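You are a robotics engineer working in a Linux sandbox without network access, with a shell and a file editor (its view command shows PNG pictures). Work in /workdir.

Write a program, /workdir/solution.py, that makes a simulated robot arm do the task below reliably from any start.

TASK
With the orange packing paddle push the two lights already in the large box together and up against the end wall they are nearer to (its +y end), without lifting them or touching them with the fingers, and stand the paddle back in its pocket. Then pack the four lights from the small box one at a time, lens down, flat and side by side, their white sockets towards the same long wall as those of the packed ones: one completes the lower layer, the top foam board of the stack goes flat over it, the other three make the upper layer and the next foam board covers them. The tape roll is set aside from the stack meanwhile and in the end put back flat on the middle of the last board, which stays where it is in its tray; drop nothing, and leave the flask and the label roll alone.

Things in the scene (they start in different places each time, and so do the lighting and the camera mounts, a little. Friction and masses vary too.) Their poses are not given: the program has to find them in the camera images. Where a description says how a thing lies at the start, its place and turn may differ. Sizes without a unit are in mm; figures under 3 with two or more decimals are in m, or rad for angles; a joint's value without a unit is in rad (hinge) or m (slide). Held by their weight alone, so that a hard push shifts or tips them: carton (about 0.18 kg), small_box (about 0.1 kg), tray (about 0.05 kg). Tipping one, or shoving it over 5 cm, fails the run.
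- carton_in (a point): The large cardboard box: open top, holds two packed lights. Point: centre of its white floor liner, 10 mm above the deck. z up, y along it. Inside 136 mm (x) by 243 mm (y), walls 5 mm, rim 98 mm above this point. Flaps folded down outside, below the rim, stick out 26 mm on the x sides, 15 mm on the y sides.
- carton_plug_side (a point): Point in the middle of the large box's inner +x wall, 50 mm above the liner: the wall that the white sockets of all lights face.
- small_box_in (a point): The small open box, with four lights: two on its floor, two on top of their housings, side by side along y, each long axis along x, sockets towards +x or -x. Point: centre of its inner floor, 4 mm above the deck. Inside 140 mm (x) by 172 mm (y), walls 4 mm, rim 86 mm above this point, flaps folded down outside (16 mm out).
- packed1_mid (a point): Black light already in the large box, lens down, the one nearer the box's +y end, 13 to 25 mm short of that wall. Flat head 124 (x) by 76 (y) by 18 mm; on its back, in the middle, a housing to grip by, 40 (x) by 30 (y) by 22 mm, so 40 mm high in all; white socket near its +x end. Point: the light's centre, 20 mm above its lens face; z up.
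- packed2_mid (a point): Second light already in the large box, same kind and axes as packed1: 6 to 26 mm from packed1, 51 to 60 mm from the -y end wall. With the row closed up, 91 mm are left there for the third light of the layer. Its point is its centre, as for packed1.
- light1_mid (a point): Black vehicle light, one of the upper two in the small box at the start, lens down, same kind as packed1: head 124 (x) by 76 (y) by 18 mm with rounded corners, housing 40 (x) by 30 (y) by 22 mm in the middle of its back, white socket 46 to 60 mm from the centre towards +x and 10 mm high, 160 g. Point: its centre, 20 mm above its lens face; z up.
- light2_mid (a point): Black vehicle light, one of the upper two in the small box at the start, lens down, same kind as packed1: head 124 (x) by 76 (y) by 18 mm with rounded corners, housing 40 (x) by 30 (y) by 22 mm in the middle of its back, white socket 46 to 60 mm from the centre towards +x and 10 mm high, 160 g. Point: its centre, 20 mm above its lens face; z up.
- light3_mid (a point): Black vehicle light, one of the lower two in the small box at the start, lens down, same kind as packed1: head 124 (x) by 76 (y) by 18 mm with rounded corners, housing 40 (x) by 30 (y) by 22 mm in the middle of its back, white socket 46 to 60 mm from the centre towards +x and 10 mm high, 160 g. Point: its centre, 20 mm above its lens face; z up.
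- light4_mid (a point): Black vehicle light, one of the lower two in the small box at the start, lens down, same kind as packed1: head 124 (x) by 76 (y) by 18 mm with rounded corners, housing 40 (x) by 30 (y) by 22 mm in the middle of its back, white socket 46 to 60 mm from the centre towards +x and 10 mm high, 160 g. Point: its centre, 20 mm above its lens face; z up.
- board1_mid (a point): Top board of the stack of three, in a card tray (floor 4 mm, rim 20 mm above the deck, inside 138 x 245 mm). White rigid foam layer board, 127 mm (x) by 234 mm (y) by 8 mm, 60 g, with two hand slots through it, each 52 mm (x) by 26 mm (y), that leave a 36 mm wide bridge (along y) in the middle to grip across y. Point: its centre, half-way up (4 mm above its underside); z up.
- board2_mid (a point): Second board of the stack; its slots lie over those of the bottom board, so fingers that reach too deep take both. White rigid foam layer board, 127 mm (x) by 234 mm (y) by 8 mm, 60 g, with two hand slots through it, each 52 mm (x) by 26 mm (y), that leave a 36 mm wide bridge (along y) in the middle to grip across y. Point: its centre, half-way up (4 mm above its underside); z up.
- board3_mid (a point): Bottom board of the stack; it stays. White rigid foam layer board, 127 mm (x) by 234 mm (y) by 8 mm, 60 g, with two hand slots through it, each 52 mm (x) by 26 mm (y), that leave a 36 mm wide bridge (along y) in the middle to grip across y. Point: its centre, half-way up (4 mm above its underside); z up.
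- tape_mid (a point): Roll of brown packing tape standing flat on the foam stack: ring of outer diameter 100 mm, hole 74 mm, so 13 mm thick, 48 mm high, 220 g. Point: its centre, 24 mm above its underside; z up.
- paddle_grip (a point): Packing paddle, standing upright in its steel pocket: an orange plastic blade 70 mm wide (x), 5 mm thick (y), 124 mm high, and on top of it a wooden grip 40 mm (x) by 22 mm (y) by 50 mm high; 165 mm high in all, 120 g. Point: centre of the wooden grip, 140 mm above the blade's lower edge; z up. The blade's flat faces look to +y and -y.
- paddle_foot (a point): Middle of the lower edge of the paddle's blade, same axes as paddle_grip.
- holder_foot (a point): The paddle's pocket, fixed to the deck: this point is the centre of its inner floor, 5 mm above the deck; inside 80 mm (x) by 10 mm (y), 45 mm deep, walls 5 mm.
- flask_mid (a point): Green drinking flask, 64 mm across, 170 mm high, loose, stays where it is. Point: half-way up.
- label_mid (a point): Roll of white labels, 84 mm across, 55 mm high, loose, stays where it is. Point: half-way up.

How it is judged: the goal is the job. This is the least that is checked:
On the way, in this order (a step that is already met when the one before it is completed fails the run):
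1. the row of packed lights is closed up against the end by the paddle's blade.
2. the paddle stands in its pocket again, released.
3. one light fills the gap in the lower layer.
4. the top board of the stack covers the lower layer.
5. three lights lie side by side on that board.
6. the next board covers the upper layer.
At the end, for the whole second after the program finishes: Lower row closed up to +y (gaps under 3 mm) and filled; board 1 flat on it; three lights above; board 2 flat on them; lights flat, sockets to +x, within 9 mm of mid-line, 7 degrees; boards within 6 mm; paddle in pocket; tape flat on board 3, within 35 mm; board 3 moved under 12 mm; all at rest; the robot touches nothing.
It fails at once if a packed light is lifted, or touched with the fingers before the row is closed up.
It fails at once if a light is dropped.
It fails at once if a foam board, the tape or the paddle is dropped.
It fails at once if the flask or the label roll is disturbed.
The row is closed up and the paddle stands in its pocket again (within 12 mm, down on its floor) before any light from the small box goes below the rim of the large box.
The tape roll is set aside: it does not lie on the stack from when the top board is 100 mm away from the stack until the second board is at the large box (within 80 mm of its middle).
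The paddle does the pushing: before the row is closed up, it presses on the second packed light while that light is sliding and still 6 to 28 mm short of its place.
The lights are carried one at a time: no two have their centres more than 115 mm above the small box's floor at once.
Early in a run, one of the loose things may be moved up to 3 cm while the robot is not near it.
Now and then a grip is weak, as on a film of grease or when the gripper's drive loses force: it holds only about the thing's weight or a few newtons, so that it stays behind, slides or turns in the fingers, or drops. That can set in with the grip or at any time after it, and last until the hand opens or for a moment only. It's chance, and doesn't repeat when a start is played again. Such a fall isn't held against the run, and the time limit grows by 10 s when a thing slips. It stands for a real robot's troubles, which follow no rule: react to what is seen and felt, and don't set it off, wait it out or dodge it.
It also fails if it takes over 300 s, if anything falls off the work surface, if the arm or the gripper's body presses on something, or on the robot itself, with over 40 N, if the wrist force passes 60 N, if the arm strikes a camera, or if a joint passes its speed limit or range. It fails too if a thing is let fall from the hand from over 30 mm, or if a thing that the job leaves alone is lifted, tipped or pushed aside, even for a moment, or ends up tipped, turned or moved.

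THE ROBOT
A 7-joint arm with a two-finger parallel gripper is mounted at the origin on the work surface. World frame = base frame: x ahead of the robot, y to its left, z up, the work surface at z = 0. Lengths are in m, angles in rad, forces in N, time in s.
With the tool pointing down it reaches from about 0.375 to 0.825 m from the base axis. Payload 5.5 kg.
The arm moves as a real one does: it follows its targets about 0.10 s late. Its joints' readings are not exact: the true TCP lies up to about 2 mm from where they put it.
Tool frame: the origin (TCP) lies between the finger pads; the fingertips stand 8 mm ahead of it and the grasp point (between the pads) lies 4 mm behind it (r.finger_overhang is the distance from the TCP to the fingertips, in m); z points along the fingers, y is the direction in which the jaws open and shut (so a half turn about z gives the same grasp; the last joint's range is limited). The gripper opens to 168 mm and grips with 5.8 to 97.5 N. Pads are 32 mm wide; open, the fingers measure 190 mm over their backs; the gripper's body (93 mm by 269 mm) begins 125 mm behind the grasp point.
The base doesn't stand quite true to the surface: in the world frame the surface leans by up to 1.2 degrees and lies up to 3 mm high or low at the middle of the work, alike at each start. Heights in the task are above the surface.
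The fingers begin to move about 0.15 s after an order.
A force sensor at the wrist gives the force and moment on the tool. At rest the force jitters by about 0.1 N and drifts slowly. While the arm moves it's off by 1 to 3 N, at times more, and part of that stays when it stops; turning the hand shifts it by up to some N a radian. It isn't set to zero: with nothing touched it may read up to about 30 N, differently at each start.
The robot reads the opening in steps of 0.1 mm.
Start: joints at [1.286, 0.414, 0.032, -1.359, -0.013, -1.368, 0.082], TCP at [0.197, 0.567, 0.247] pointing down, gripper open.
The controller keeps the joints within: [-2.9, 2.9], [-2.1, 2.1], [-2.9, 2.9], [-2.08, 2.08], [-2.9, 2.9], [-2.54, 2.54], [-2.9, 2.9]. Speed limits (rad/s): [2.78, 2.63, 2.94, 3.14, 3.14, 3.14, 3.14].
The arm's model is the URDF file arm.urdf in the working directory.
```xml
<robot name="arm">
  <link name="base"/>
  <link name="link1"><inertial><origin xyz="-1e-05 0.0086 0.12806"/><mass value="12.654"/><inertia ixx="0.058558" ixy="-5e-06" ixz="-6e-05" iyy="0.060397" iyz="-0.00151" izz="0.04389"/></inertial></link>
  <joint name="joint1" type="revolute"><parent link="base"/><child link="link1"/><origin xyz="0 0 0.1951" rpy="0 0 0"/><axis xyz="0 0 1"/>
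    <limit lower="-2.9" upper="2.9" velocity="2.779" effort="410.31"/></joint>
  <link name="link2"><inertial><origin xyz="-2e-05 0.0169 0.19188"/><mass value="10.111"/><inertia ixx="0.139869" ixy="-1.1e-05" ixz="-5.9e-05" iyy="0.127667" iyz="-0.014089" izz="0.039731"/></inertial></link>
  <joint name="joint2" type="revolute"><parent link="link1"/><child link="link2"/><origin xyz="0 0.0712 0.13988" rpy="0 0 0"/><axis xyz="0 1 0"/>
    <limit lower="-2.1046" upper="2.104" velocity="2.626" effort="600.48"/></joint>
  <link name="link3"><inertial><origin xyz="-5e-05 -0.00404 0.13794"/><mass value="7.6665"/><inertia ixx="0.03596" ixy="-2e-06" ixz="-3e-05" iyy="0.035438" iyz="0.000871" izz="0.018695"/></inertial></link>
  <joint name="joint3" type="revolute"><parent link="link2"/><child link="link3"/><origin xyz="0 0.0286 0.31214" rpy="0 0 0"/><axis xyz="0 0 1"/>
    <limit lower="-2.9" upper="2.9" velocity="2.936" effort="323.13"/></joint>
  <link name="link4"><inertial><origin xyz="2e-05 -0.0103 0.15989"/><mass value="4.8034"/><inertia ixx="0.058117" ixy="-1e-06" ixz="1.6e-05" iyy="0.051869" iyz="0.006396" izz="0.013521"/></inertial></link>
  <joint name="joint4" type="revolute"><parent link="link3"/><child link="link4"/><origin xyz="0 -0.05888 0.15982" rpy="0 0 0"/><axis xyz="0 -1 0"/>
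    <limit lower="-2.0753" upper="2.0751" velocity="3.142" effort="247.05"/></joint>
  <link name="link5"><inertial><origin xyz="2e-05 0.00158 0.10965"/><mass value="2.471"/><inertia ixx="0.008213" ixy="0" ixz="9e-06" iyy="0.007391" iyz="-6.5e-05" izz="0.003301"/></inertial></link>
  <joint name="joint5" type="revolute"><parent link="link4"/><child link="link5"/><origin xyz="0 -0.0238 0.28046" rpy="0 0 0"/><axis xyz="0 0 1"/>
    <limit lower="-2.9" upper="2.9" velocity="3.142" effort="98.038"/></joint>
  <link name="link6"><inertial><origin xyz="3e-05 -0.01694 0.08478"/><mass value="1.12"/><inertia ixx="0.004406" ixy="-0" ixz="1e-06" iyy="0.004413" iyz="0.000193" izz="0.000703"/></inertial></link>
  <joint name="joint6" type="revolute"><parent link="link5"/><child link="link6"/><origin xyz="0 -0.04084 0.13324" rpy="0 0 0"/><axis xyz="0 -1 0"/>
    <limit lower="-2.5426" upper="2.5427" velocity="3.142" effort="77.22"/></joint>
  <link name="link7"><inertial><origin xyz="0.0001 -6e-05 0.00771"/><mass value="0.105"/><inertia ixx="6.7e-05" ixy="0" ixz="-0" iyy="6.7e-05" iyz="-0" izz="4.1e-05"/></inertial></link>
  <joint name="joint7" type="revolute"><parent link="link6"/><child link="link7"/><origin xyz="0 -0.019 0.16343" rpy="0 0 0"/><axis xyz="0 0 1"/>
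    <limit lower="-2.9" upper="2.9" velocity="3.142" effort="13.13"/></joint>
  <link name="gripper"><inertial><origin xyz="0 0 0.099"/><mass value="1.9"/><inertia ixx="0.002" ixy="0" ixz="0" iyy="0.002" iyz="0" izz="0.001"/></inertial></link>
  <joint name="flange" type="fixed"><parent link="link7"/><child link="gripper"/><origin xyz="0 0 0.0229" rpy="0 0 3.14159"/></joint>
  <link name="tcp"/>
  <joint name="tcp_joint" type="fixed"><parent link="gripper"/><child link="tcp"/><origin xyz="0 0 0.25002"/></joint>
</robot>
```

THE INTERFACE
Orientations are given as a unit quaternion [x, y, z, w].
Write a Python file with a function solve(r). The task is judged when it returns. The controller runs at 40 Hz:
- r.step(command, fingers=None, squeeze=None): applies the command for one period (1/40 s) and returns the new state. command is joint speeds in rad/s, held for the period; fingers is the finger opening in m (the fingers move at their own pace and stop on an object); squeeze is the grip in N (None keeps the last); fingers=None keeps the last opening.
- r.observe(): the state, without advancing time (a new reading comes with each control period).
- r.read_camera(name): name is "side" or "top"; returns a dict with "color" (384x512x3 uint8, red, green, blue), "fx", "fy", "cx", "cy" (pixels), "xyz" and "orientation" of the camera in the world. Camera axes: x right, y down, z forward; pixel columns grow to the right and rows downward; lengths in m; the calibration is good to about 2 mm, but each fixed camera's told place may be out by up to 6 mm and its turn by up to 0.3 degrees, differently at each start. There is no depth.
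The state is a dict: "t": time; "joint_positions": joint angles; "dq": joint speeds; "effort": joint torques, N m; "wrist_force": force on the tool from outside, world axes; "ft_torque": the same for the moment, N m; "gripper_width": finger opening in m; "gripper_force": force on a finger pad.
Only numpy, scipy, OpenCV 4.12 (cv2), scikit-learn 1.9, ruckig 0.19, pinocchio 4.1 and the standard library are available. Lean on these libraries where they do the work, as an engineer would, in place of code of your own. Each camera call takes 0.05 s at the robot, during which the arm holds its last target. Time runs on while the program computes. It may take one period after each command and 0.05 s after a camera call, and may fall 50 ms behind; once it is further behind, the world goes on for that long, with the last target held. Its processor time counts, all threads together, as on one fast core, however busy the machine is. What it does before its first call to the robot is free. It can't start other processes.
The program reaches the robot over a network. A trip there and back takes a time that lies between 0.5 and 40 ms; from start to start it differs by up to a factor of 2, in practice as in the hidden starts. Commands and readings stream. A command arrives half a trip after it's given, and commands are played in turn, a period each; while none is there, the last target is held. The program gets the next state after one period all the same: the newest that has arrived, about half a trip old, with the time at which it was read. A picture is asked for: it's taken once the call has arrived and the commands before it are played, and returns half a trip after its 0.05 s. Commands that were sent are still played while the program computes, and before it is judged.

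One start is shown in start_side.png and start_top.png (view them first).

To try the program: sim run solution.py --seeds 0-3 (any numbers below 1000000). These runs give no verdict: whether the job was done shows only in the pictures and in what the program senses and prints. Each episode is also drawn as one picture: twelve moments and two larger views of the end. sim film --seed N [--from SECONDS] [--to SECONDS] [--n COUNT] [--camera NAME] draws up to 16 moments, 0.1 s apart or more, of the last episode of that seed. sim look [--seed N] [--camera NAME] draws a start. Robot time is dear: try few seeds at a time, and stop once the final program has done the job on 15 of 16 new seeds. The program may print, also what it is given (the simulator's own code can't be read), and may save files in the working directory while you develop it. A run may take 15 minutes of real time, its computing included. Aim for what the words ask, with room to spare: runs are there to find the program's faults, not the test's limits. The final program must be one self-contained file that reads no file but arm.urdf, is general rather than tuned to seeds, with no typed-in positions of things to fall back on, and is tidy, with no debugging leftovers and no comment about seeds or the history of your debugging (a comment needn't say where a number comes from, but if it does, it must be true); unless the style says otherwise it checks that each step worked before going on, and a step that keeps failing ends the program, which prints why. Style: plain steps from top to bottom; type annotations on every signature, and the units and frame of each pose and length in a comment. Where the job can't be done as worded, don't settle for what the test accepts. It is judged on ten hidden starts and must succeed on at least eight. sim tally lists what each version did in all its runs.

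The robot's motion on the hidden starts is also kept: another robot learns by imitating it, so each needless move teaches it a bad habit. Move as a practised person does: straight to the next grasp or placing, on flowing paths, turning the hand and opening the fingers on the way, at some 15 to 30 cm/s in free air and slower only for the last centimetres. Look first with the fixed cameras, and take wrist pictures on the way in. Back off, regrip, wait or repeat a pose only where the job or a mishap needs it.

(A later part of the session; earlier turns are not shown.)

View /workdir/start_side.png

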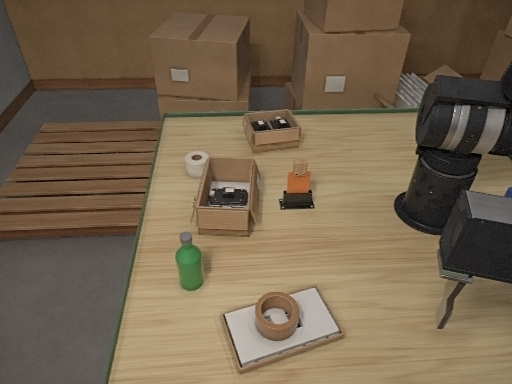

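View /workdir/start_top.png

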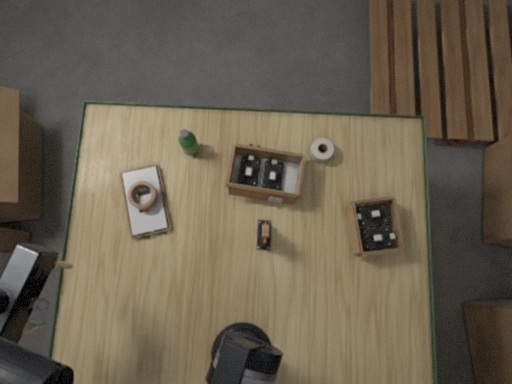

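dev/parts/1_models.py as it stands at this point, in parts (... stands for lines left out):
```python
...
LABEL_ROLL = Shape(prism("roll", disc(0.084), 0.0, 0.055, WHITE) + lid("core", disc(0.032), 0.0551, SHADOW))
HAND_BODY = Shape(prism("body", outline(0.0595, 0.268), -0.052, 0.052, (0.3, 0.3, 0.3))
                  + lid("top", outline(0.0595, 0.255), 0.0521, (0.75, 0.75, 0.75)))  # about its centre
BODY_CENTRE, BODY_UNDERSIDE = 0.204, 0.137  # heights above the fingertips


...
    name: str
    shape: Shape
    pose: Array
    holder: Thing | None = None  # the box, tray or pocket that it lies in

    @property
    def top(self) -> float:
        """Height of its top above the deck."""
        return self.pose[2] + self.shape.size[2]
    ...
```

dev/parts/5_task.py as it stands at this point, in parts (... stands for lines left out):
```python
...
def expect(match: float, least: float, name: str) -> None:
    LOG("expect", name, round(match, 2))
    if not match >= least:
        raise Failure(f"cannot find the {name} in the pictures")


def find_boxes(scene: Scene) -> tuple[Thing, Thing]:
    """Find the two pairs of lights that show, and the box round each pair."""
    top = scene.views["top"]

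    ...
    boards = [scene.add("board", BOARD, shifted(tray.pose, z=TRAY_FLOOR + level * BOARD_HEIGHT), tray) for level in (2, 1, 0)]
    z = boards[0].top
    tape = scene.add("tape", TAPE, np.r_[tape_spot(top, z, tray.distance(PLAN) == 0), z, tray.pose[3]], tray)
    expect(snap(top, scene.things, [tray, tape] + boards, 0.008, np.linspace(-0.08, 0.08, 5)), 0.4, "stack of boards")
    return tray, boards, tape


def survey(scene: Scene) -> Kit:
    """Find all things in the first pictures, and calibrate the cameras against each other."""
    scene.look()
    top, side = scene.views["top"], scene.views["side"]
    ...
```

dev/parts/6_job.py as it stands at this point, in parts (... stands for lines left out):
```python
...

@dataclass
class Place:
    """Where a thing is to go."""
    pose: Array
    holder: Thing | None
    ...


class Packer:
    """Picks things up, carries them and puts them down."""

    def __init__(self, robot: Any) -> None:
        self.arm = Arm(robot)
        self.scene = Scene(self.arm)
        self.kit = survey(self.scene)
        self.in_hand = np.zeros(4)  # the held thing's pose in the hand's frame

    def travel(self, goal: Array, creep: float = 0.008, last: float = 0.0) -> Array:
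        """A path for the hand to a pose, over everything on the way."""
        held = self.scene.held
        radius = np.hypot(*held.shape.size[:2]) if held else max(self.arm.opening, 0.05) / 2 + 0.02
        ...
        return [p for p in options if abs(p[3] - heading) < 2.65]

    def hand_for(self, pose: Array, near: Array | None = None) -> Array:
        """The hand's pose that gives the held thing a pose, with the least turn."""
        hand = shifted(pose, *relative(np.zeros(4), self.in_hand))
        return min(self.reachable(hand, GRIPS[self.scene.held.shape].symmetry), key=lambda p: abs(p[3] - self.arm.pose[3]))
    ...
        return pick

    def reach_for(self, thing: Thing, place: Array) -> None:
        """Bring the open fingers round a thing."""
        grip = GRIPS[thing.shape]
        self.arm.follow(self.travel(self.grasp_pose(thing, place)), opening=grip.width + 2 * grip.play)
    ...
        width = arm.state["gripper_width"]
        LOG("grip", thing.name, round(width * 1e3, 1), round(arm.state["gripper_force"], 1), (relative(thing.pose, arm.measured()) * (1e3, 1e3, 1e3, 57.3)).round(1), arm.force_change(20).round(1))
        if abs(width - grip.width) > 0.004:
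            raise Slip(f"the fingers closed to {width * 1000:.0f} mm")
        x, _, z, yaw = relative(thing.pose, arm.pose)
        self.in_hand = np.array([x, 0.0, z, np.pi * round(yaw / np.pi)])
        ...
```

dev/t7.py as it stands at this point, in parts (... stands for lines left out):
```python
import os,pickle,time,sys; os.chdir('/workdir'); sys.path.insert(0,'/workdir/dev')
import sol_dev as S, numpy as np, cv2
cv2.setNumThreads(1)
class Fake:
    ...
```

```bash
cd /workdir/dev; python - <<'E'
import re
s=open('parts/1_models.py').read()
s=s.replace('''that it lies in
''','''that it lies in
    match: float = np.nan  # its correlation with the picture when last looked for; nan if hidden
    guessed: bool = False  # its pose is assumed and has not been seen
''')
s=s.replace("BODY_CENTRE, BODY_UNDERSIDE","FLOORS = {CARTON: CARTON_FLOOR, SMALL_BOX: BOX_FLOOR, TRAY: TRAY_FLOOR, POCKET: POCKET_FLOOR}\nBODY_CENTRE, BODY_UNDERSIDE")
open('parts/1_models.py','w').write(s)

s=open('parts/2_vision.py').read()
s=s.replace('''        nearness = -apart((thing.holder or thing).pose, camera.position)
''','''        nearness = 0.0 if shape is HAND_BODY else -apart((thing.holder or thing).pose, camera.position)
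''')
s=s.replace('''        drawing, size = draw(view.camera, scene, window, 2), cut(view.clear, window).shape[::-1]
        model = cv2.resize((drawing.colour @ OPPONENT.T)[drawing.faces], size, interpolation=cv2.INTER_AREA)
''','''        drawing = draw(view.camera, scene, window, 2)
''').replace('''        model = cv2.GaussianBlur(model, (0, 0), LENS_BLUR[view.name])
''','''        model = coloured(view, drawing)
''').replace('''        _, score, _, corner = cv2.minMaxLoc(scores)
''','''        rows, columns = np.ogrid[:scores.shape[0], :scores.shape[1]]
        away = np.hypot(columns + wide[0] - window[0], rows + wide[1] - window[1]) / max(pixels, 10)
        _, score, _, corner = cv2.minMaxLoc(scores - 0.05 * away)  # when in doubt, it has not moved
''').replace('''def snap(''','''def coloured(view: View, drawing: Drawing) -> Array:
    """A drawing with 2 x 2 samples a pixel as the camera would see it, in opponent colours."""
    colours = np.vstack([view.backdrop, drawing.colour[1:]]).astype(np.float32) @ OPPONENT.T
    image = cv2.resize(colours[drawing.faces], None, fx=0.5, fy=0.5, interpolation=cv2.INTER_AREA)
    return cv2.GaussianBlur(image, (0, 0), LENS_BLUR[view.name])


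def shares_seen(view: View, scene: Sequence[Thing], groups: Sequence[Sequence[Thing]]) -> list[float]:
    """For each group of things, the share of its outline that is in the picture and not hidden."""
    window = window_round(view, [t for group in groups for t in group], 1)
    if window is None:
        return [0.0] * len(groups)
    drawing = draw(view.camera, scene, window, 1)
    counts = np.bincount(drawing.owner[drawing.faces].ravel() + 1, cut(view.clear, window).ravel(), len(scene) + 1)
    hulls = [cv2.convexHull(view.camera.project(corners_of(group[0])).astype(np.float32)) for group in groups]
    return [sum(counts[scene.index(t) + 1] for t in group) / cv2.contourArea(hull)
            for group, hull in zip(groups, hulls)]


def explained(view: View, others: Sequence[Thing], thing: Thing) -> float:
    """How much better the picture is explained with the thing than without it."""
    window = window_round(view, [thing], 2)
    if window is None:
        return 0.0
    image = cv2.transform(cut(view.image, window), OPPONENT)
    without, with_it = (np.linalg.norm(image - coloured(view, draw(view.camera, scene, window, 2)), axis=2)
                        for scene in (others, [*others, thing]))
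    return float(((without - with_it) * cut(view.clear, window)).sum())


def snap(''').replace('''    clear: Array


@dataclass
class Drawing''','''    clear: Array
    backdrop: ArrayLike = WOOD  # the colour behind the things


@dataclass
class Drawing''')
open('parts/2_vision.py','w').write(s)

s=open('parts/3_arm.py').read()
s=s.replace('''def profile(''','''class WeakGrip(Mishap):
    """The grip lost its force before the thing had left its place."""


def profile(''')
s=s.replace("floor: Callable[[Array], Array], creep: float, last: float) -> Array:","floor: Callable[[Array], Array], sink_speed: float, creep: float,\n         last: float) -> Array:")
s=s.replace("least.max() + 0.02,","least.max() + 0.03,").replace("creep, SINK_SPEED, last","creep, sink_speed, last")
s=s.replace("TRAVEL_SPEED, LIFT_SPEED, SINK_SPEED, CREEP_SPEED, TOUCH_SPEED = 0.30, 0.20, 0.13, 0.025, 0.006","TRAVEL_SPEED, LIFT_SPEED, CREEP_SPEED, TOUCH_SPEED = 0.28, 0.20, 0.025, 0.007")
s=s.replace('''what is held

''','''what is held
        self.weakened = False  # whether this grip has lost force at some time

''')
s=s.replace('''        self.forces = self.forces[-39:] + [np.array(self.state["wrist_force"])]
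''','''        self.forces = self.forces[-39:] + [np.array(self.state["wrist_force"])]
        self.weakened |= self.grip_width is not None and self.state["gripper_force"] < 0.6 * self.squeeze
''')
i=s.index("    def halt"); j=s.index("    def settle_fingers")
s=s[:i]+'''    def halt(self) -> None:
        """Stop where the hand is: the order runs ahead of it, so draw the order back."""
        start, here = self.pose, self.measured()
        periods = int(np.linalg.norm((here - start) * (1, 1, 1, 0.3)) / 0.012) + 1
        for share in np.linspace(0.0, 1.0, periods + 1)[1:]:
            self.step(start + share * (here - start))
        self.wait(0.25)

    def check_grip(self) -> None:
        if self.grip_width is not None and abs(self.state["gripper_width"] - self.grip_width) > 0.003:
            self.grip_width = None
            self.halt()
            raise Slip("it slipped out of the fingers")

    def follow(self, path: Array, opening: float | None = None) -> None:
        """Follow a path. The fingers go to `opening` once the hand has risen clear of its first place."""
        for before, pose in zip(np.vstack([self.pose, path]), path):
            rising = pose[2] > before[2] and apart(pose, path[0]) < 0.002
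            if opening is not None and not rising:
                self.opening = opening
            weak_before = self.weakened
            self.step(pose)
            if np.linalg.norm(self.force_change(20)) > BUMP_FORCE:
                self.halt()
                raise Bump("the hand met something")
            self.check_grip()
            if rising and self.weakened and not weak_before:
                self.halt()
                self.check_grip()
                raise WeakGrip("the grip lost its force")

    def touch_down(self, depth: float) -> bool:
        """Sink slowly, by `depth` at most, until the fingers or what they hold stand on something."""
        lowest = self.pose[2] - depth
        while self.force_change(12)[2] < TOUCH_FORCE:
            if self.pose[2] < lowest:
                return False
            self.step(shifted(self.pose, z=-TOUCH_SPEED * PERIOD))
            self.check_grip()
        self.step(np.r_[self.pose[:2], self.measured()[2] + 0.0002, self.pose[3]])
        return True

'''+s[j:]
s=s.replace('''self.state["gripper_force"] > 0.5 * self.squeeze
''','''self.state["gripper_force"] > 1.0
''')
open('parts/3_arm.py','w').write(s)

s=open('parts/4_scene.py').read()
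s=s.replace('''def tape_spot(top: View, z: float, allowed: Array) -> Array:
    """The x, y, among the allowed cells of the plan, of a brown ring whose underside is at height z."""''','''def light_poses(top: View, count: int) -> list[Array]:
    """The pixels of the labels and rough poses of what looks most like lights, the best first."""
    return []


def board_poses(top: View, z: float, allowed: Array) -> list[Array]:
    """Rough poses of the three largest board-shaped white patches in the allowed cells of the plan."""
    plan = plan_of(top, z + BOARD_HEIGHT)
    white = ((plan[..., 2] > 0.88 * plan[..., 0]) & (plan[..., 2] > 0.7) & allowed).astype(np.uint8)
    yaws, cells = turns(np.pi, 30), np.dstack(np.mgrid[-34:35, -34:35]) * PLAN_CELL
    kernels = [Thing("board", BOARD, np.array([0, 0, 0, yaw])).distance(cells) == 0 for yaw in yaws]
    covered = np.array([cv2.filter2D(white, cv2.CV_32F, k / k.sum(), borderType=cv2.BORDER_CONSTANT) for k in kernels])
    return [np.r_[PLAN[cell], z, yaws[np.argmax(covered[:, *cell])]] for cell in peaks(covered.max(axis=0), 3, 25)]


def tape_poses(top: View, z: float, allowed: Array) -> list[Array]:
    """Rough poses of the three clearest brown rings in the allowed cells of the plan."""''')
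s=s.replace('''    return peaks(np.where(allowed, cv2.filter2D(brown, -1, ring / ring.sum() - 0.5 * beside / beside.sum()), -1.0))[0]
''','''    score = cv2.filter2D(brown, -1, ring / ring.sum() - 0.5 * beside / beside.sum())
    return [np.r_[PLAN[cell], z, 0.0] for cell in peaks(np.where(allowed, score, -1.0), 3)]
''')
i=s.index("def peaks"); j=s.index("def board_poses")
s=s[:i]+'''def peaks(score: Array, count: int = 1, spacing: int = 14) -> list[tuple[int, int]]:
    """The cells of the highest separate peaks of a score over the plan."""
    found, score = [], score.astype(np.float32)
    for _ in range(count):
        column, row = cv2.minMaxLoc(score)[3]
        found.append((row, column))
        cv2.circle(score, (column, row), spacing, -10.0, -1)
    return found


def light_poses(top: View, z: float, count: int) -> list[Array]:
    """Rough poses of what may be lights, a white label in black surroundings, the best match first."""
    plan = plan_of(top, z + LIGHT_HEIGHT)
    ring = (np.abs(np.hypot(*np.mgrid[-7:8, -7:8]) - 6.25) < 0.75).astype(np.uint8)
    score = cv2.blur(plan[..., 2], (3, 3)) - cv2.dilate(cv2.blur(plan[..., 0], (2, 2)), ring)
    trials = [Thing("light", LIGHT, np.r_[PLAN[cell], z, 0.0]) for cell in peaks(score, count, 8)]
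    for trial in trials:
        trial.match = snap(top, [trial], [trial], 0.008, turns(2 * np.pi, 12), rim=False)
    LOG("spots", np.round([t.match for t in trials], 2))
    return [t.pose for t in sorted(trials, key=lambda t: -t.match)]


def at_height(view: View, pose: Array, top: float, z: float) -> Array:
    """The pose at height z of a thing, `top` high, whose top shows where it does at the given pose."""
    pixel = view.camera.project(pose[:3] + (0.0, 0.0, top))
    return np.r_[view.camera.point(pixel, z + top)[:2], z, pose[3]]


'''+s[j:]
s=s.replace('''        self.hand = Thing("hand", HAND_BODY, np.zeros(4))
''','''        self.body = np.zeros(4)  # the pose of the hand's body in the latest pictures
        self.fresh: set[Thing] = set()  # located in the latest pictures
''').replace("self.hand.pose = np.r_[frame.act","self.fresh.clear()\n        self.body = np.r_[frame.act")
i=s.index('        known = self.hand.pose.copy()'); j=s.index("        points = np.array([s.point")
s=s[:i]+'''        for name, view in self.views.items():
            hand = Thing("hand", HAND_BODY, self.body.copy())
            scene, view = [*self.standing(), hand], View(name, view.camera, view.image, self.clear_of_links[name])
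            share = shares_seen(view, scene, [[hand]])[0]
            if share < 0.2:
                continue
            window = window_round(view, [hand], 4) or (0, 0, 1, 1)
            behind = (draw(view.camera, scene, window, 1).faces == 0) & (cut(view.clear, window) > 0)
            view.backdrop = np.median(cut(view.image, window)[behind], axis=0) if behind.any() else WOOD
            m = 0
            if sum(list(s.pixels) == [name] for s in self.sightings) < 3:
                m = snap(view, scene, [hand], 0.01)
            covariance = with_doubt(view, hand, refine(view, scene, [hand], 6)[0])
            LOG("hand", name, ((hand.pose - self.body) * (1e3, 1e3, 0, 57.3)).round(1), (np.sqrt(np.diag(covariance)) * (1e3, 1e3, 57.3)).round(1), round(share, 2), round(m, 2))
            if abs(hand.pose[3] - self.body[3]) < 0.04:
                pixel = view.camera.project(hand.pose[:3])
                self.sightings.append(Sighting({name: pixel}, self.body[:3], covariance[:2, :2]))
'''+s[j:]
i=s.index("    @staticmethod"); j=s.index("def blank_out")
s=s[:i]+'''    def showing(self, holder: Thing) -> list[Thing]:
        """The contents of a holder that are not covered by a light or a board."""
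        inside = self.contents(holder)
        return [t for t in inside if not any(
            u.shape is not TAPE and u.pose[2] > t.top - 0.004 and u.distance(t.pose) == 0 for u in inside)]

    def refresh(self, thing: Thing) -> None:
        """Locate a thing, with its holder and all that shows in it, unless that is done already."""
        base = thing.holder or thing
        if base not in self.fresh:
            self.fresh.add(base)
            self.locate(base, self.showing(base))

    def locate(self, base: Thing, loose: Sequence[Thing], pair: bool = False) -> None:
        """Find a thing again in the latest pictures, with its contents, of which some may lie anew.

        With `pair`, the cameras may disagree, and what each saw is kept for the calibration.
        """
        scene, group, movers = self.standing(), [base] + self.contents(base), [base, *loose]
        shares = {n: shares_seen(v, scene, [group] + [[t] for t in loose]) for n, v in self.views.items()}
        names = sorted((n for n in shares if shares[n][0] > 0.35), key=lambda n: -shares[n][0] - 0.3 * (n == "top"))
        for thing in movers:
            thing.match = np.nan
        if not names:
            LOG("hidden", base.name)
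            return
        if not pair:
            self.follow_jumps(group, movers, shares, names)
        riders = {t: relative(t.pose, base.pose) for t in group if t not in movers}
        fits: dict[Thing, dict[str, tuple[Array, Array, Array]]] = {t: {} for t in movers}
        for name in names:
            view = self.views[name]
            if pair and name != names[0]:
                snap(view, scene, group, 0.02)
            seen = [t for t, share in zip(movers, shares[name]) if share > 0.3]
            for thing, covariance in zip(seen, refine(view, scene, seen)):
                fits[thing][name] = thing.pose.copy(), with_doubt(view, thing, covariance), middle_of(thing)
        for thing, fit in fits.items():
            if not fit:
                continue
            (thing.pose, covariance, middle), *others = fit.values()
            for pose, other_covariance, _ in others:
                gap, total = (pose - thing.pose)[[0, 1, 3]], covariance + other_covariance
                LOG("  pair", thing.name, names, (gap * (1e3, 1e3, 57.3)).round(1), (np.sqrt(np.diag(covariance)) * (1e3, 1e3, 57.3)).round(1), (np.sqrt(np.diag(other_covariance)) * (1e3, 1e3, 57.3)).round(1))
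                if pair and thing.shape not in (TRAY, PADDLE):
                    pixels = {n: self.views[n].camera.project(f[2]) for n, f in fit.items()}
                    self.sightings.append(Sighting(pixels, middle, total[:2, :2]))
                elif not pair and gap[:2] @ np.linalg.solve(total[:2, :2], gap[:2]) < 5.0 ** 2:
                    thing.pose = thing.pose + np.insert(covariance @ np.linalg.solve(total, gap), 2, 0.0)
        for thing, offset in riders.items():
            thing.pose = shifted(base.pose, *offset)
        LOG("locate", base.name, {n: np.round(s, 2).tolist() for n, s in shares.items()}, round(base.match, 2), (base.pose * (1e3, 1e3, 1e3, 57.3)).round(1), [(t.name, round(t.match, 2), (relative(t.pose, base.pose) * (1e3, 1e3, 1e3, 57.3)).round(1).tolist()) for t in loose])

    def follow_jumps(self, group: list[Thing], movers: list[Thing], shares: dict[str, list[float]],
                     names: list[str]) -> None:
        """Bring a holder and its loose contents to within a pixel or so, had they been moved."""
        scene, base, before = self.standing(), group[0], group[0].pose
        base.match = snap(self.views[names[0]], scene, group, 0.04)
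        if apart(base.pose, before) > 0.008:
            LOG("JUMP", base.name, ((base.pose - before) * 1e3).round(1))
            base.match = snap(self.views[names[0]], scene, group, 0.01, np.linspace(-0.24, 0.24, 9))
        for index, thing in enumerate(movers[1:], 1):
            views = [v for n, v in self.views.items() if n in names and shares[n][index] > 0.5]
            if not views:
                continue
            if thing.guessed:  # a light that has come to show: which end is its socket?
                ways = [Thing(thing.name, LIGHT, shifted(thing.pose, yaw=yaw), base) for yaw in (0.0, np.pi)]
                others = [t for t in scene if t is not thing]
                matches = [sum(snap(v, [*others, way], [way], 0.012, rim=False) for v in views[::-1]) for way in ways]
                LOG("way", [v.name for v in views], np.round(matches, 2))
                thing.pose, thing.guessed = ways[np.argmax(matches)].pose, False
            before = thing.pose
            thing.match = snap(views[0], scene, [thing], 0.035 if thing.shape is TAPE else 0.012,
                               rim=thing.shape is not LIGHT)
            if apart(thing.pose, before) > 0.008:
                LOG("JUMP", thing.name, ((thing.pose - before) * 1e3).round(1))

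    def levels_under(self, thing: Thing) -> tuple[Thing | None, list[float]]:
        """The holder at a thing's place, and the heights at which it could lie flat there."""
        below = [t for t in self.standing() if t is not thing and t.distance(thing.pose) == 0]
        holder = next((t for t in below if t.shape in FLOORS), None)
        return holder, [FLOORS[holder.shape] if holder else 0.0] + [t.top for t in below if t.shape not in FLOORS]

    def find_fallen(self, thing: Thing, guesses: Sequence[Array]) -> bool:
        """Find a light, a board or the tape wherever it has come to lie; return whether it lies flat."""
        top, height = self.views["top"], thing.shape.size[2]
        others = [t for t in self.things if t is not thing]
        if thing.shape is LIGHT:
            spotted = light_poses(top, 0.03, 9)
        else:
            spotted = (board_poses if thing.shape is BOARD else tape_poses)(top, 0.03, np.ones(PLAN.shape[:2], bool))
        trials = [Thing(thing.name, thing.shape, pose.copy()) for pose in [*guesses, *spotted]]
        for trial in trials:
            trial.holder, levels = self.levels_under(trial) if trial is not thing else (None, [])
        raise NotImplementedError


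'''+s[j:]
i=s.index("    def levels_under"); j=s.index("def blank_out")
s=s[:i].rstrip()+"\n\n\n"+s[j:]
open('parts/4_scene.py','w').write(s)
E
cat > parts/5_task.py <<'E'
# ---------------------------------------------------------------------------------------------
# Searching for things: all of them at the start, and one that has fallen
# ---------------------------------------------------------------------------------------------

@dataclass
class Kit:
    carton: Thing
    packed: list[Thing]  # the one nearer the carton's +y end first
    small_box: Thing
    tray: Thing
    boards: list[Thing]  # from the top down
    tape: Thing
    pocket: Thing
    paddle: Thing
    flask: Thing
    label_roll: Thing
    inland: Array  # for each cell of the plan, its distance from the edge of the deck


def expect(match: float, least: float, name: str) -> None:
    LOG("expect", name, round(match, 2))
    if not match >= least:
        raise Failure(f"cannot find the {name} in the pictures")


def find_boxes(scene: Scene) -> tuple[Thing, Thing]:
    """Find the two pairs of lights that show, and the box round each pair."""
    top = scene.views["top"]

    def side_by_side(first: Array, second: Array, z: float) -> list[Array]:
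        """Two lights' poses at height z, turned so that the first lies to the +y side."""
        labels = [at_height(top, shifted(p, x=LABEL_OFFSET), LIGHT_HEIGHT, z) for p in (first, second)]
        yaw = np.arctan2(*(labels[0] - labels[1])[1::-1]) - np.pi / 2
        return [shifted(np.r_[label[:3], yaw], x=-LABEL_OFFSET) for label in labels]

    def carton_round(first: Array, second: Array) -> list[Thing]:
        poses = side_by_side(first, second, CARTON_FLOOR)
        carton = Thing("carton", CARTON, shifted(poses[1], y=0.028, z=-CARTON_FLOOR))
        return [carton] + [Thing("packed light", LIGHT, pose, carton) for pose in poses]

    def small_box_round(first: Array, second: Array) -> list[Thing]:
        poses = side_by_side(first, second, BOX_FLOOR + LIGHT_HEIGHT)
        box = Thing("small box", SMALL_BOX, np.mean(poses, axis=0) * (1, 1, 0, 1))
        group = [box] + [Thing("light", LIGHT, pose, box) for pose in poses]
        for light in group[1:]:
            snap(top, group, [light], 0.010, (0.0, np.pi), rim=False)
        return group + [Thing("light", LIGHT, shifted(t.pose, z=-LIGHT_HEIGHT), box, guessed=True) for t in group[1:]]

    pairs = sorted(combinations(light_poses(top, 0.025, 6)[:4], 2), key=lambda pair: apart(*pair))[:2]
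    cartons = [carton_round(*pair[::order]) for pair in pairs for order in (1, -1)]
    matches = [snap(top, group, group, 0.004) for group in cartons]
    LOG("boxes", np.round(matches, 2))
    expect(max(matches), 0.5, "carton")
    with_carton = cartons[np.argmax(matches)]
    with_box = small_box_round(*pairs[1 - np.argmax(matches) // 2])
    expect(snap(top, with_box, with_box, 0.004), 0.5, "small box")
    scene.things += with_carton + with_box
    return with_carton[0], with_box[0]


def find_stack(scene: Scene) -> tuple[Thing, list[Thing], Thing]:
    """Find the large white patch of the top board, with the tray under it and the tape on it."""
    top, z = scene.views["top"], TRAY_FLOOR + 2 * BOARD_HEIGHT
    outside_boxes = np.min([t.distance(PLAN) for t in scene.things], axis=0) > 0
    pose = board_poses(top, z, outside_boxes)[0]
    tray = scene.add("tray", TRAY, shifted(pose, z=-z))
    boards = [scene.add("board", BOARD, shifted(pose, z=-level * BOARD_HEIGHT), tray) for level in range(3)]
    tape = scene.add("tape", TAPE, tape_poses(top, boards[0].top, tray.distance(PLAN) == 0)[0], tray)
    expect(snap(top, scene.things, [tray, tape, *boards], 0.008, np.linspace(-0.06, 0.06, 5)), 0.5, "stack of boards")
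    return tray, boards, tape


def deck_room(top: View) -> Array:
    """For each cell of the plan, how far it lies inside the wood-coloured deck."""
    plan = cv2.blur(plan_of(top, 0.0), (3, 3))
    wood = ((plan[..., 2] < 0.85 * plan[..., 0]) & (plan[..., 0] > 0.6)).astype(np.uint8)
    edge = max(cv2.findContours(wood, cv2.RETR_EXTERNAL, cv2.CHAIN_APPROX_SIMPLE)[0], key=cv2.contourArea)
    deck = np.pad(cv2.fillConvexPoly(np.zeros_like(wood), cv2.convexHull(edge), 1), 1)
    return cv2.distanceTransform(deck, cv2.DIST_L2, 5)[1:-1, 1:-1] * PLAN_CELL


def survey(scene: Scene) -> Kit:
    """Find all things in the first pictures, and calibrate the cameras against each other."""
    scene.look()
    top, side = scene.views["top"], scene.views["side"]
    carton, small_box = find_boxes(scene)
    tray, boards, tape = find_stack(scene)

    plan = plan_of(side, 0.09)
    orange = cv2.blur((plan[..., 0] - plan[..., 1]) / (plan[..., 0] + 0.1), (15, 11))
    pocket = scene.add("pocket", POCKET, np.r_[PLAN[peaks(orange)[0]], 0.0, 0.0])
    paddle = scene.add("paddle", PADDLE, shifted(pocket.pose, z=POCKET_FLOOR), pocket)
    expect(snap(top, scene.things, [pocket, paddle], 0.04, turns(np.pi, 15)), 0.5, "paddle")

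    plan = plan_of(top, 0.06)
    green = cv2.blur(plan[..., 1] - plan[..., 0], (9, 9))
    flask = scene.add("flask", FLASK, np.r_[PLAN[peaks(green)[0]], 0.0, 0.0])
    expect(snap(top, scene.things, [flask], 0.04), 0.4, "flask")

    label_roll = Thing("label roll", LABEL_ROLL, carton.pose.copy())
    expect(snap(top, [label_roll], [label_roll], 0.6), 0.6, "label roll")
    scene.things.append(label_roll)

    for holder in (carton, small_box, tray, pocket):
        scene.locate(holder, scene.showing(holder), pair=True)
    scene.calibrate()
    return Kit(carton, scene.contents(carton), small_box, tray, boards, tape, pocket, paddle, flask, label_roll,
               deck_room(top))


def find_fallen(scene: Scene, thing: Thing, guesses: Sequence[Array]) -> bool:
    """Find a light, a board or the tape wherever it has come to lie, and return whether it lies flat.

    Of the guessed poses and of those that the top picture suggests, it takes the one that explains
    most of what the other things leave unexplained. Its height is chosen in the same way.
    """
    top, height, rim = scene.views["top"], thing.shape.size[2], thing.shape is not LIGHT
    others = [t for t in scene.things if t is not thing]

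    def trial_at(pose: Array, z: float) -> tuple[Thing, list[float]]:
        """The thing at height z, and the heights at which it could lie flat at that place."""
        trial = Thing(thing.name, thing.shape, at_height(top, pose, height, z))
        below = [t for t in others if t.distance(trial.pose) == 0]
        trial.holder = next((t for t in below if t.shape in FLOORS), None)
        ground = FLOORS[trial.holder.shape] if trial.holder else 0.0
        return trial, [ground] + [t.top for t in below if t.shape not in FLOORS]

    def merit(trial: Thing) -> float:
        return sum(explained(view, others, trial) for view in scene.views.values())

    if thing.shape is LIGHT:
        suggested = light_poses(top, 0.03, 9)[:6]
    else:
        suggested = (board_poses if thing.shape is BOARD else tape_poses)(top, 0.03, np.ones(PLAN.shape[:2], bool))
    trials = []
    for pose in [*guesses, *suggested]:
        trial = trial_at(pose, max(trial_at(pose, pose[2])[1]))[0]
        ways = np.add.outer((0.0,) if rim else (0.0, np.pi), np.linspace(-0.2, 0.2, 5)).ravel()
        trial.match = snap(top, [*others, trial], [trial], 0.012, ways, rim)
        LOG("trial", (trial.pose * (1e3, 1e3, 1e3, 57.3)).round(), round(trial.match, 2), round(merit(trial)))
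        trials += [trial] * (trial.match > 0.45)
    if not trials:
        raise Failure(f"cannot find the {thing.name} after it slipped")
    found = max(trials, key=merit)
    refine(top, [*others, found], [found])

    levels = trial_at(found.pose, found.pose[2])[1]
    flat = trial_at(found.pose, max(levels))[0]
    raised = max((trial_at(found.pose, z)[0] for z in np.arange(levels[0], 0.125, 0.005)), key=merit)
    LOG("height", levels, round(merit(flat)), raised.pose[2], round(merit(raised)), [round(merit(trial_at(found.pose, z)[0])) for z in np.arange(levels[0], 0.125, 0.005)])
    lies_flat = merit(raised) - merit(flat) < 0.05 * abs(merit(raised)) + 10 or abs(raised.pose[2] - flat.pose[2]) < 0.003
    found = flat if lies_flat else raised
    thing.pose, thing.holder, thing.match = found.pose, found.holder, snap(top, [*others, found], [found], 0.0, rim=rim)
    refine(top, scene.things, [thing])
    LOG("found", (thing.pose * (1e3, 1e3, 1e3, 57.3)).round(1), thing.match, lies_flat)
    return lies_flat


E
cat > parts/6_job.py <<'E'
# ---------------------------------------------------------------------------------------------
# Handling
# ---------------------------------------------------------------------------------------------

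@dataclass(frozen=True)
class Grip:
    width: float  # of the part between the pads
    play: float  # left on each side by the open fingers
    height: float  # of the fingertips above the thing's underside
    squeeze: float  # low enough for the thing to slide before the wrist is overloaded
    sink_speed: float
    symmetry: float  # the turn after which the thing lies the same


GRIPS = {LIGHT: Grip(0.030, 0.009, 0.0225, 16.0, 0.13, 2 * np.pi),
         BOARD: Grip(0.036, 0.0075, 0.002, 16.0, 0.08, np.pi),
         TAPE: Grip(0.100, 0.012, 0.024, 16.0, 0.13, np.pi),
         PADDLE: Grip(0.022, 0.016, 0.128, 22.0, 0.10, np.pi)}
TRIES = 5


@dataclass
class Place:
    """Where a thing is to go."""
    holder: Thing | None
    offset: ArrayLike  # the pose in the holder's frame, or in the deck frame if there is no holder
    aside: float = 0.0  # it comes down this far towards -y of its place, and moves over when low
    slack: float = 0.006  # how far off it may lie

    @property
    def pose(self) -> Array:
        """In the deck frame."""
        return shifted(self.holder.pose if self.holder else np.zeros(4), *self.offset)

    def holds(self, thing: Thing) -> bool:
        """Whether the thing was last seen lying here."""
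        *gap, yaw = relative(thing.pose, self.pose)
        square = thing.shape is TAPE or abs(wrap(yaw, GRIPS[thing.shape].symmetry)) < np.radians(5)
        return bool(square and np.abs(gap).max() < self.slack and not thing.match < 0.4)


class Packer:
    """Picks things up, carries them and puts them down."""

    def __init__(self, robot: Any) -> None:
        self.arm = Arm(robot)
        self.scene = Scene(self.arm)
        self.kit = survey(self.scene)
        self.in_hand = np.zeros(4)  # the held thing's pose in the hand's frame
        self.unchecked: tuple[Thing, Place] | None = None  # put down, but not yet seen from afar

    # --- Paths and poses ---

    def travel(self, goal: Array, creep: float = 0.008, last: float = 0.0) -> Array:
        """A path for the hand to a pose, over everything on the way."""
        held = self.scene.held
        radius = np.hypot(*held.shape.size[:2]) if held else 0.08
        hang = -self.in_hand[2] if held else 0.0

        def floor(poses: Array) -> Array:
            tops = [np.where(t.distance(poses) < radius + 0.015, t.top, 0.0) for t in self.scene.standing()]
            tall = [np.where(t.distance(poses) < 0.16, t.top - BODY_UNDERSIDE, 0.0) for t in self.scene.standing()]
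            folded = np.sqrt(np.maximum(0.465 ** 2 - (poses[:, :2] ** 2).sum(axis=1), 0.0)) - 0.1  # elbow's limit
            return np.max([np.max(tops, axis=0) + HEADROOM + hang, np.max(tall, axis=0) + HEADROOM, folded], axis=0)

        return arch(self.arm.pose, goal, floor, GRIPS[held.shape].sink_speed if held else 0.16, creep, last)

    @staticmethod
    def turned(pose: Array, period: float) -> list[Array]:
        """The hand's pose turned by all whole periods that leave the last joint within its range."""
        options = [shifted(pose, yaw=k * period) for k in range(-4, 5)]
        return [p for p in options if abs(p[3] - np.arctan2(pose[1], pose[0])) < 2.7]

    def hand_for(self, pose: Array) -> Array:
        """The hand's pose that gives the held thing a pose, with the least turn."""
        hand = shifted(pose, *relative(np.zeros(4), self.in_hand))
        options = self.turned(hand, GRIPS[self.scene.held.shape].symmetry)
        if not options:
            raise Mishap("the wrist cannot turn that far")
        return min(options, key=lambda p: abs(p[3] - self.arm.pose[3]))

    def grasp_pose(self, thing: Thing, place: Place) -> Array:
        """The hand's pose for the grasp that needs the least turning, there and on to the place."""
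        grip = GRIPS[thing.shape]
        if thing.shape is TAPE:
            thing.pose[3] = place.pose[3]
        options = [(pick, put) for pick in self.turned(shifted(thing.pose, z=grip.height), np.pi)
                   for put in self.turned(shifted(place.pose, z=grip.height, yaw=pick[3] - thing.pose[3]), grip.symmetry)]
        pick, put = min(options, key=lambda o: abs(o[0][3] - self.arm.pose[3]) + abs(o[1][3] - o[0][3]) + 0.2 * abs(o[1][3]))
        rise = 0.0  # grip higher up if the hand's body would come down on the flask or the paddle
        for hand in (pick, put):
            for tall in (self.kit.flask, self.kit.paddle):
                if thing.shape in (LIGHT, TAPE) and Thing("hand", HAND_BODY, hand).distance(tall.pose) < 0.06:
                    rise = max(rise, tall.top + 0.003 - BODY_UNDERSIDE - hand[2])
        if rise: LOG("rise", rise)
        return shifted(pick, z=rise)

    def free_place(self, thing: Thing, yaw: float) -> Place:
        """The nearest bare spot on the deck that has room for a thing and for the hand."""
        scene, kit = self.scene, self.kit
        room = max(np.hypot(*thing.shape.size[:2]), 0.08) + 0.025
        free = (kit.inland > room) & (np.abs(np.linalg.norm(PLAN, axis=-1) - 0.61) < 0.15)
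        free &= np.min([t.distance(PLAN) for t in scene.things if t is not thing], axis=0) > room
        free &= np.min([t.distance(PLAN) for t in (kit.flask, kit.paddle)], axis=0) > 0.16
        if not free.any():
            raise Failure(f"there is no room to put the {thing.name} aside")
        way = np.linalg.norm(PLAN - thing.pose[:2], axis=-1) + 0.3 * np.linalg.norm(PLAN - kit.carton.pose[:2], axis=-1)
        return Place(None, np.r_[PLAN[peaks(np.where(free, -way, -9.0))[0]], 0.0, yaw], slack=0.02)

    # --- The parts of a move ---

    def reach_for(self, thing: Thing, place: Place) -> None:
        """Bring the open fingers round a thing."""
        grip = GRIPS[thing.shape]
        self.arm.settle_fingers()
        self.arm.follow(self.travel(self.grasp_pose(thing, place)), opening=grip.width + 2 * grip.play)

    def close_on(self, thing: Thing, meanwhile: Callable[[], None] = lambda: None) -> None:
        """Close the fingers on a thing and check the grip. `meanwhile` is done as they close."""
        arm, grip = self.arm, GRIPS[thing.shape]
        arm.opening, arm.squeeze = grip.width - 0.015, grip.squeeze
        arm.wait(0.2)
        meanwhile()
        for _ in range(TRIES):
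            arm.settle_fingers()
            width, force = arm.state["gripper_width"], arm.state["gripper_force"]
            LOG("grip", thing.name, round(width * 1e3, 1), round(force, 1), (relative(thing.pose, arm.measured()) * (1e3, 1e3, 1e3, 57.3)).round(1), arm.force_change(20).round(1))
            if abs(width - grip.width) > 0.004:
                raise Slip(f"the fingers closed to {width * 1000:.0f} mm")
            arm.wait(PERIOD)
            if max(force, arm.state["gripper_force"]) > 0.6 * grip.squeeze:
                x, _, z, yaw = relative(thing.pose, arm.pose)
                self.in_hand = np.array([x, 0.0, z, np.pi * round(yaw / np.pi)])
                self.scene.held, arm.grip_width, arm.weakened = thing, width, False
                return
            print(f"{thing.name}: the grip is weak")
            self.open_fingers(thing, 0.004)
            arm.settle_fingers()
            arm.opening = grip.width - 0.015
            arm.wait(0.2)
        raise Failure("the gripper has no force")

    def open_fingers(self, thing: Thing, play: float) -> None:
        self.arm.opening, self.arm.grip_width = GRIPS[thing.shape].width + 2 * play, None
        self.arm.wait(0.15)

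    def regrip(self, z: float) -> None:
        """Take a new grip on the held thing, which stands on something at height z."""
        thing = self.scene.held
        thing.pose = shifted(self.arm.pose, *self.in_hand)
        thing.pose[2] = z
        self.open_fingers(thing, 0.004)
        self.arm.settle_fingers()
        height = z + GRIPS[thing.shape].height
        if self.arm.pose[2] > height + 0.002 and thing.shape is PADDLE:
            self.arm.follow(self.arm.pose + stroke(np.array([0, 0, height - self.arm.pose[2], 0]), CREEP_SPEED))
        self.close_on(thing)

    def carry(self, route: Callable[[], Array]) -> None:
        """Carry the held thing along a path. If the grip fails as it lifts, set it back and grip anew."""
        arm, start = self.arm, self.arm.pose
        for _ in range(TRIES):
            try:
                return arm.follow(route())
            except WeakGrip as mishap:
                print(f"{self.scene.held.name}: {mishap}")
                arm.follow(arm.pose + stroke(start - arm.pose, 0.06))
                self.regrip(start[2] + self.in_hand[2])
        raise Failure("the gripper keeps losing its force")

    def put_down(self, place: Place, doubt: float = 0.0007) -> bool:
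        """Carry the held thing to a place, feel it land, and let go; return whether all felt right.

        `doubt` is how much lower in the fingers the thing may hang than it is thought to.
        """
        arm, thing = self.arm, self.scene.held

        def route() -> Array:
            aside = shifted(place.pose, y=place.aside) - place.pose
            path = self.travel(self.hand_for(shifted(place.pose, z=doubt)) - aside, 0.012, TOUCH_SPEED)
            over = stroke(aside, CREEP_SPEED)
            return overlay(path, over, len(path) - len(over) - 2)

        try:
            self.carry(route)
            landed = arm.touch_down(2 * doubt + 0.003)
        except Bump:
            landed = self.has_landed(place.pose, 0.002 + place.aside)
            if not landed:
                raise
        thing.pose, thing.holder = shifted(arm.measured(), *self.in_hand), place.holder
        height, thing.pose[2] = thing.pose[2] - place.pose[2], place.pose[2]
        LOG("land", thing.name, landed, round(height * 1e3, 1), arm.force_change(20).round(1), arm.weakened)
        self.open_fingers(thing, 0.0065)
        self.scene.look()
        self.scene.held = None
        return landed and abs(height) < 0.002 and not arm.weakened

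    def has_landed(self, pose: Array, slack: float) -> bool:
        """Whether the held thing, having met something, can be standing at a pose, had it slid down."""
        thing = self.scene.held
        slide = thing.shape.size[2] + self.in_hand[2] - 0.004
        now = shifted(self.arm.pose, *self.in_hand)
        return apart(now, pose) < slack and now[2] - pose[2] < slide

    # --- Mishaps ---

    def stand_back(self, spot: Array) -> None:
        """Swing the empty hand to the side, so that both cameras see a spot, and look."""
        arm, heading = self.arm, np.arctan2(spot[1], spot[0])
        heading += -0.7 if heading > -0.45 else 0.75
        yaw = np.clip(arm.pose[3], heading - 2.0, heading + 2.0)
        arm.follow(self.travel(np.array([0.52 * np.cos(heading), 0.52 * np.sin(heading), 0.23, yaw])))
        arm.wait(0.2)
        self.scene.look()

    def sort_out(self, thing: Thing, guesses: Sequence[Array]) -> None:
        """After a mishap: free the hand, find the thing, and lay it flat on the deck if it is askew."""
        arm, scene = self.arm, self.scene
        for _ in range(TRIES):
            if scene.held and arm.grip_width is not None:
                thing.pose = shifted(arm.pose, *self.in_hand)
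                aside = self.free_place(thing, thing.pose[3])
                self.put_down(aside, doubt=0.025)
                guesses = [aside.pose]
            scene.held, spot = thing, arm.pose
            self.in_hand = np.zeros(4)
            if arm.opening < arm.state["gripper_width"] + 0.001:
                self.open_fingers(thing, 0.0065)
            arm.settle_fingers()
            scene.held, scene.things = None, [t for t in scene.things if t is not thing]
            self.stand_back(spot)
            for holder in (self.kit.carton, self.kit.small_box, self.kit.tray):
                scene.locate(holder, [])
            scene.things.append(thing)
            if find_fallen(scene, thing, guesses):
                scene.fresh.add(thing.holder or thing)
                return
            print(f"{thing.name}: it does not lie flat")
            self.feel_for(thing)
        raise Failure(f"cannot get the {thing.name} to lie flat")

    def feel_for(self, thing: Thing) -> None:
        """Grip a thing that lies askew, feeling the way down."""
        arm, grip = self.arm, GRIPS[thing.shape]
        hand = min(self.turned(shifted(thing.pose, z=grip.height), np.pi), key=lambda p: abs(p[3] - arm.pose[3]))
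        above = max(thing.top + 0.02, thing.holder.top + 0.003 if thing.holder else 0.0)
        arm.follow(self.travel(np.r_[hand[:2], above, hand[3]]), opening=grip.width + 2 * grip.play + 0.006 * (thing.shape is not BOARD))
        arm.wait(0.3)
        if arm.touch_down(above - hand[2] + 0.01):
            arm.follow(arm.pose + vertical(profile(0.0015, CREEP_SPEED)))
        self.close_on(thing)
        self.in_hand[2] = -grip.height

    # --- A whole move ---

    def look_ahead(self, place: Place) -> None:
        """With the hand at a thing, sight the hand, the place, and what was put down last."""
        self.scene.look()
        self.scene.calibrate()
        if self.unchecked:
            self.scene.refresh(self.unchecked[0])
        if place.holder:
            self.scene.refresh(place.holder)

    def transfer(self, thing: Thing, place: Place, doubtful: bool = False) -> None:
        """Move a light, a board or the tape to a place, and see to it that it lies there."""
        source = thing.pose.copy()
        for _ in range(TRIES):
            try:
                if doubtful:
                    self.sort_out(thing, [source, place.pose])
                    if place.holds(thing):
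                        return
                doubtful = True
                self.scene.refresh(thing)
                if thing.guessed or thing.match < 0.4:
                    self.stand_back(thing.pose)
                    self.scene.refresh(thing)
                source = thing.pose.copy()
                self.reach_for(thing, place)
                self.close_on(thing, lambda: self.look_ahead(place))
                if self.mend_last():
                    doubtful = False
                elif self.put_down(place):
                    self.unchecked = thing, place
                    return
                else:
                    print(f"{thing.name}: it did not land as it should")
            except Mishap as mishap:
                print(f"{thing.name}: {mishap}")
        raise Failure(f"cannot get the {thing.name} to its place")

    def mend_last(self) -> bool:
        """If what was put down last is seen to lie wrong, let go, put it right, and return True."""
        last, self.unchecked = self.unchecked, None
        if last is None or last[0] is self.scene.held or last[1].holds(last[0]):
            return False
        print(f"{last[0].name}: it does not lie where it was put")
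        if self.scene.held:
            self.open_fingers(self.scene.held, 0.0065)
            self.scene.held = None
        self.transfer(*last, doubtful=True)
        return True


# ---------------------------------------------------------------------------------------------
# The job
# ---------------------------------------------------------------------------------------------

ROW_END = CARTON_LENGTH / 2 - 2 * LIGHT_WIDTH  # y in the carton at which the closed-up row ends
SEAM = 0.0015  # left between a light and its neighbour


def row_gap(kit: Kit) -> float:
    """How far the second packed light was last seen to lie short of its place."""
    return ROW_END + LIGHT_WIDTH / 2 - relative(kit.packed[1].pose, kit.carton.pose)[1]


def take_paddle(packer: Packer) -> None:
    """Grip the paddle. Its pocket is fixed and narrow, so sight the hand there before closing."""
    arm, scene, kit = packer.arm, packer.scene, packer.kit
    along = np.clip(relative(kit.paddle.pose, kit.pocket.pose)[0], -0.005, 0.005)
    place = Place(kit.carton, np.zeros(4))
    kit.paddle.pose = shifted(kit.pocket.pose, x=along, z=POCKET_FLOOR)
    packer.reach_for(kit.paddle, place)
    arm.wait(0.15)
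    scene.look()
    scene.calibrate()
    kit.paddle.pose = shifted(kit.pocket.pose, x=along, z=POCKET_FLOOR)
    correction = packer.grasp_pose(kit.paddle, place) - arm.pose
    LOG("correct", (correction * 1e3).round(1))
    if np.linalg.norm(correction[:2]) > 0.0008:
        arm.follow(arm.pose + stroke(correction, CREEP_SPEED))
    packer.close_on(kit.paddle, lambda: scene.refresh(kit.carton))


def push_row(packer: Packer) -> None:
    """Put the blade down behind the second light and push until the carton just begins to give."""
    arm, scene, kit = packer.arm, packer.scene, packer.kit
    carton, z = kit.carton, CARTON_FLOOR + 0.004
    behind = ROW_END - row_gap(kit) - 0.016

    def blade_at(y: float) -> Array:
        return packer.hand_for(shifted(carton.pose, y=y - BLADE_THICKNESS / 2, z=z))

    try:
        packer.carry(lambda: packer.travel(blade_at(behind), last=0.0))
    except Bump:
        if not packer.has_landed(shifted(carton.pose, y=behind - BLADE_THICKNESS / 2, z=CARTON_FLOOR), 0.003):
            raise
        packer.regrip(CARTON_FLOOR)
    for _ in range(TRIES):
        if arm.weakened:
            print("paddle: the grip lost its force")
            arm.touch_down(0.004)
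            packer.regrip(CARTON_FLOOR)
        arm.follow(arm.pose + stroke(blade_at(ROW_END + 0.003) - arm.pose, 0.04))
        arm.wait(0.15)
        scene.look()
        for light, middle in zip(kit.packed, (1.5, 0.5)):
            x = relative(light.pose, carton.pose)[0]
            light.pose = shifted(carton.pose, x, ROW_END + middle * LIGHT_WIDTH, CARTON_FLOOR)
        scene.calibrate()
        scene.refresh(carton)
        arm.follow(arm.pose + stroke(shifted(carton.pose, y=-0.004) - carton.pose, 0.04))
        if row_gap(kit) < 0.002 and not arm.weakened:
            return
    raise Failure("the row does not close up")


def return_paddle(packer: Packer) -> None:
    """Stand the paddle in its pocket. If the blade meets the rim, try a little to either side."""
    for x, y in ((0, 0), (0, 0.0025), (0, -0.0025), (0.005, 0), (-0.005, 0), (0.01, 0), (-0.01, 0)):
        try:
            packer.put_down(Place(packer.kit.pocket, (x, y, POCKET_FLOOR, 0.0)))
            return
        except Bump as mishap:
            print(f"paddle: {mishap}")
    raise Failure("the paddle does not go into its pocket")


def close_row(packer: Packer) -> None:
    """Close up the row with the paddle and stand the paddle back."""
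    scene, kit = packer.scene, packer.kit
    for _ in range(TRIES):
        try:
            if not scene.held:
                take_paddle(packer)
            push_row(packer)
            return_paddle(packer)
            scene.refresh(kit.carton)
            if row_gap(kit) < 0.0025:
                return
            print("the row is not closed up yet")
        except Bump as mishap:
            print(f"paddle: {mishap}")
            packer.arm.follow(packer.arm.pose + vertical(profile(0.02, 0.1)))
            scene.look()
            scene.refresh(kit.carton)
        except Slip as mishap:
            print(f"paddle: {mishap}")
            scene.held = None
            if apart(packer.arm.pose, kit.pocket.pose) > 0.02:
                raise Failure("the paddle has fallen") from mishap
            packer.open_fingers(kit.paddle, GRIPS[PADDLE].play)
    raise Failure("cannot close up the row")


def pack_light(packer: Packer, z: float, limit: float) -> float:
    """Pack the next light at height z in the carton, up against y = limit; return the next limit."""
    scene, kit = packer.scene, packer.kit
    light = max(scene.contents(kit.small_box), key=lambda t: t.pose[2] - 0.01 * apart(t.pose, kit.carton.pose))
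    spare = limit + CARTON_LENGTH / 2 - LIGHT_WIDTH
    packer.transfer(light, Place(kit.carton, (0.0, limit - SEAM - LIGHT_WIDTH / 2, z, 0.0), min(spare / 2 - SEAM, 0.006)))
    return limit - SEAM - LIGHT_WIDTH


def do_job(packer: Packer) -> None:
    arm, scene, kit = packer.arm, packer.scene, packer.kit
    first_board = CARTON_FLOOR + LIGHT_HEIGHT  # heights of the layers' undersides above the deck
    upper_layer = first_board + BOARD_HEIGHT
    second_board = upper_layer + LIGHT_HEIGHT

    close_row(packer)
    scene.refresh(kit.flask)
    pack_light(packer, CARTON_FLOOR, ROW_END)

    for thing in (kit.tray, kit.flask, kit.label_roll):
        scene.refresh(thing)
    packer.transfer(kit.tape, packer.free_place(kit.tape, kit.tray.pose[3]))
    packer.transfer(kit.boards[0], Place(kit.carton, (0.0, 0.0, first_board, 0.0)))

    limit = CARTON_LENGTH / 2
    for _ in range(3):
        limit = pack_light(packer, upper_layer, limit)
    packer.transfer(kit.boards[1], Place(kit.carton, (0.0, 0.0, second_board, 0.0)))

    x, y, z, _ = relative(kit.boards[2].pose, kit.tray.pose)
    packer.transfer(kit.tape, Place(kit.tray, (x, y, z + BOARD_HEIGHT, 0.0), slack=0.015))
    arm.settle_fingers()
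    arm.follow(arm.pose + vertical(profile(0.12, LIFT_SPEED)))
    arm.wait(0.15)
    scene.look()
    scene.refresh(kit.tape)
    packer.mend_last()


def solve(r: Any) -> None:
    cv2.setNumThreads(1)
    try:
        do_job(Packer(r))
        print("Done: the carton is packed.")
    except (Failure, Mishap) as reason:
        print(f"Stopped: {reason}")
E
sh build.sh; sed -i 's/L.clear(); sc.locate.*/L.clear(); [sc.refresh(t) for t in (k.carton,k.small_box,k.tray,k.pocket)]/; s/\[a\[2\].tolist() for a in L if a\[0\]==.hand.\]/[(a[1],a[2].tolist(),a[4],a[5]) for a in L if a[0]=="hand"]/' t7.py; sed -i 's/^import sol_dev as S, numpy as np, cv2/&; np.set_printoptions(suppress=True,legacy="1.25")/; s/for a in L if a\[0\]==.  pair.\])/for a in L if a[0]=="  pair"], [a for a in L if a[0]=="JUMP"], round(k.tape.match,2), round(k.boards[0].match,2))/' t7.py; OMP_NUM_THREADS=1 python t7.py
```

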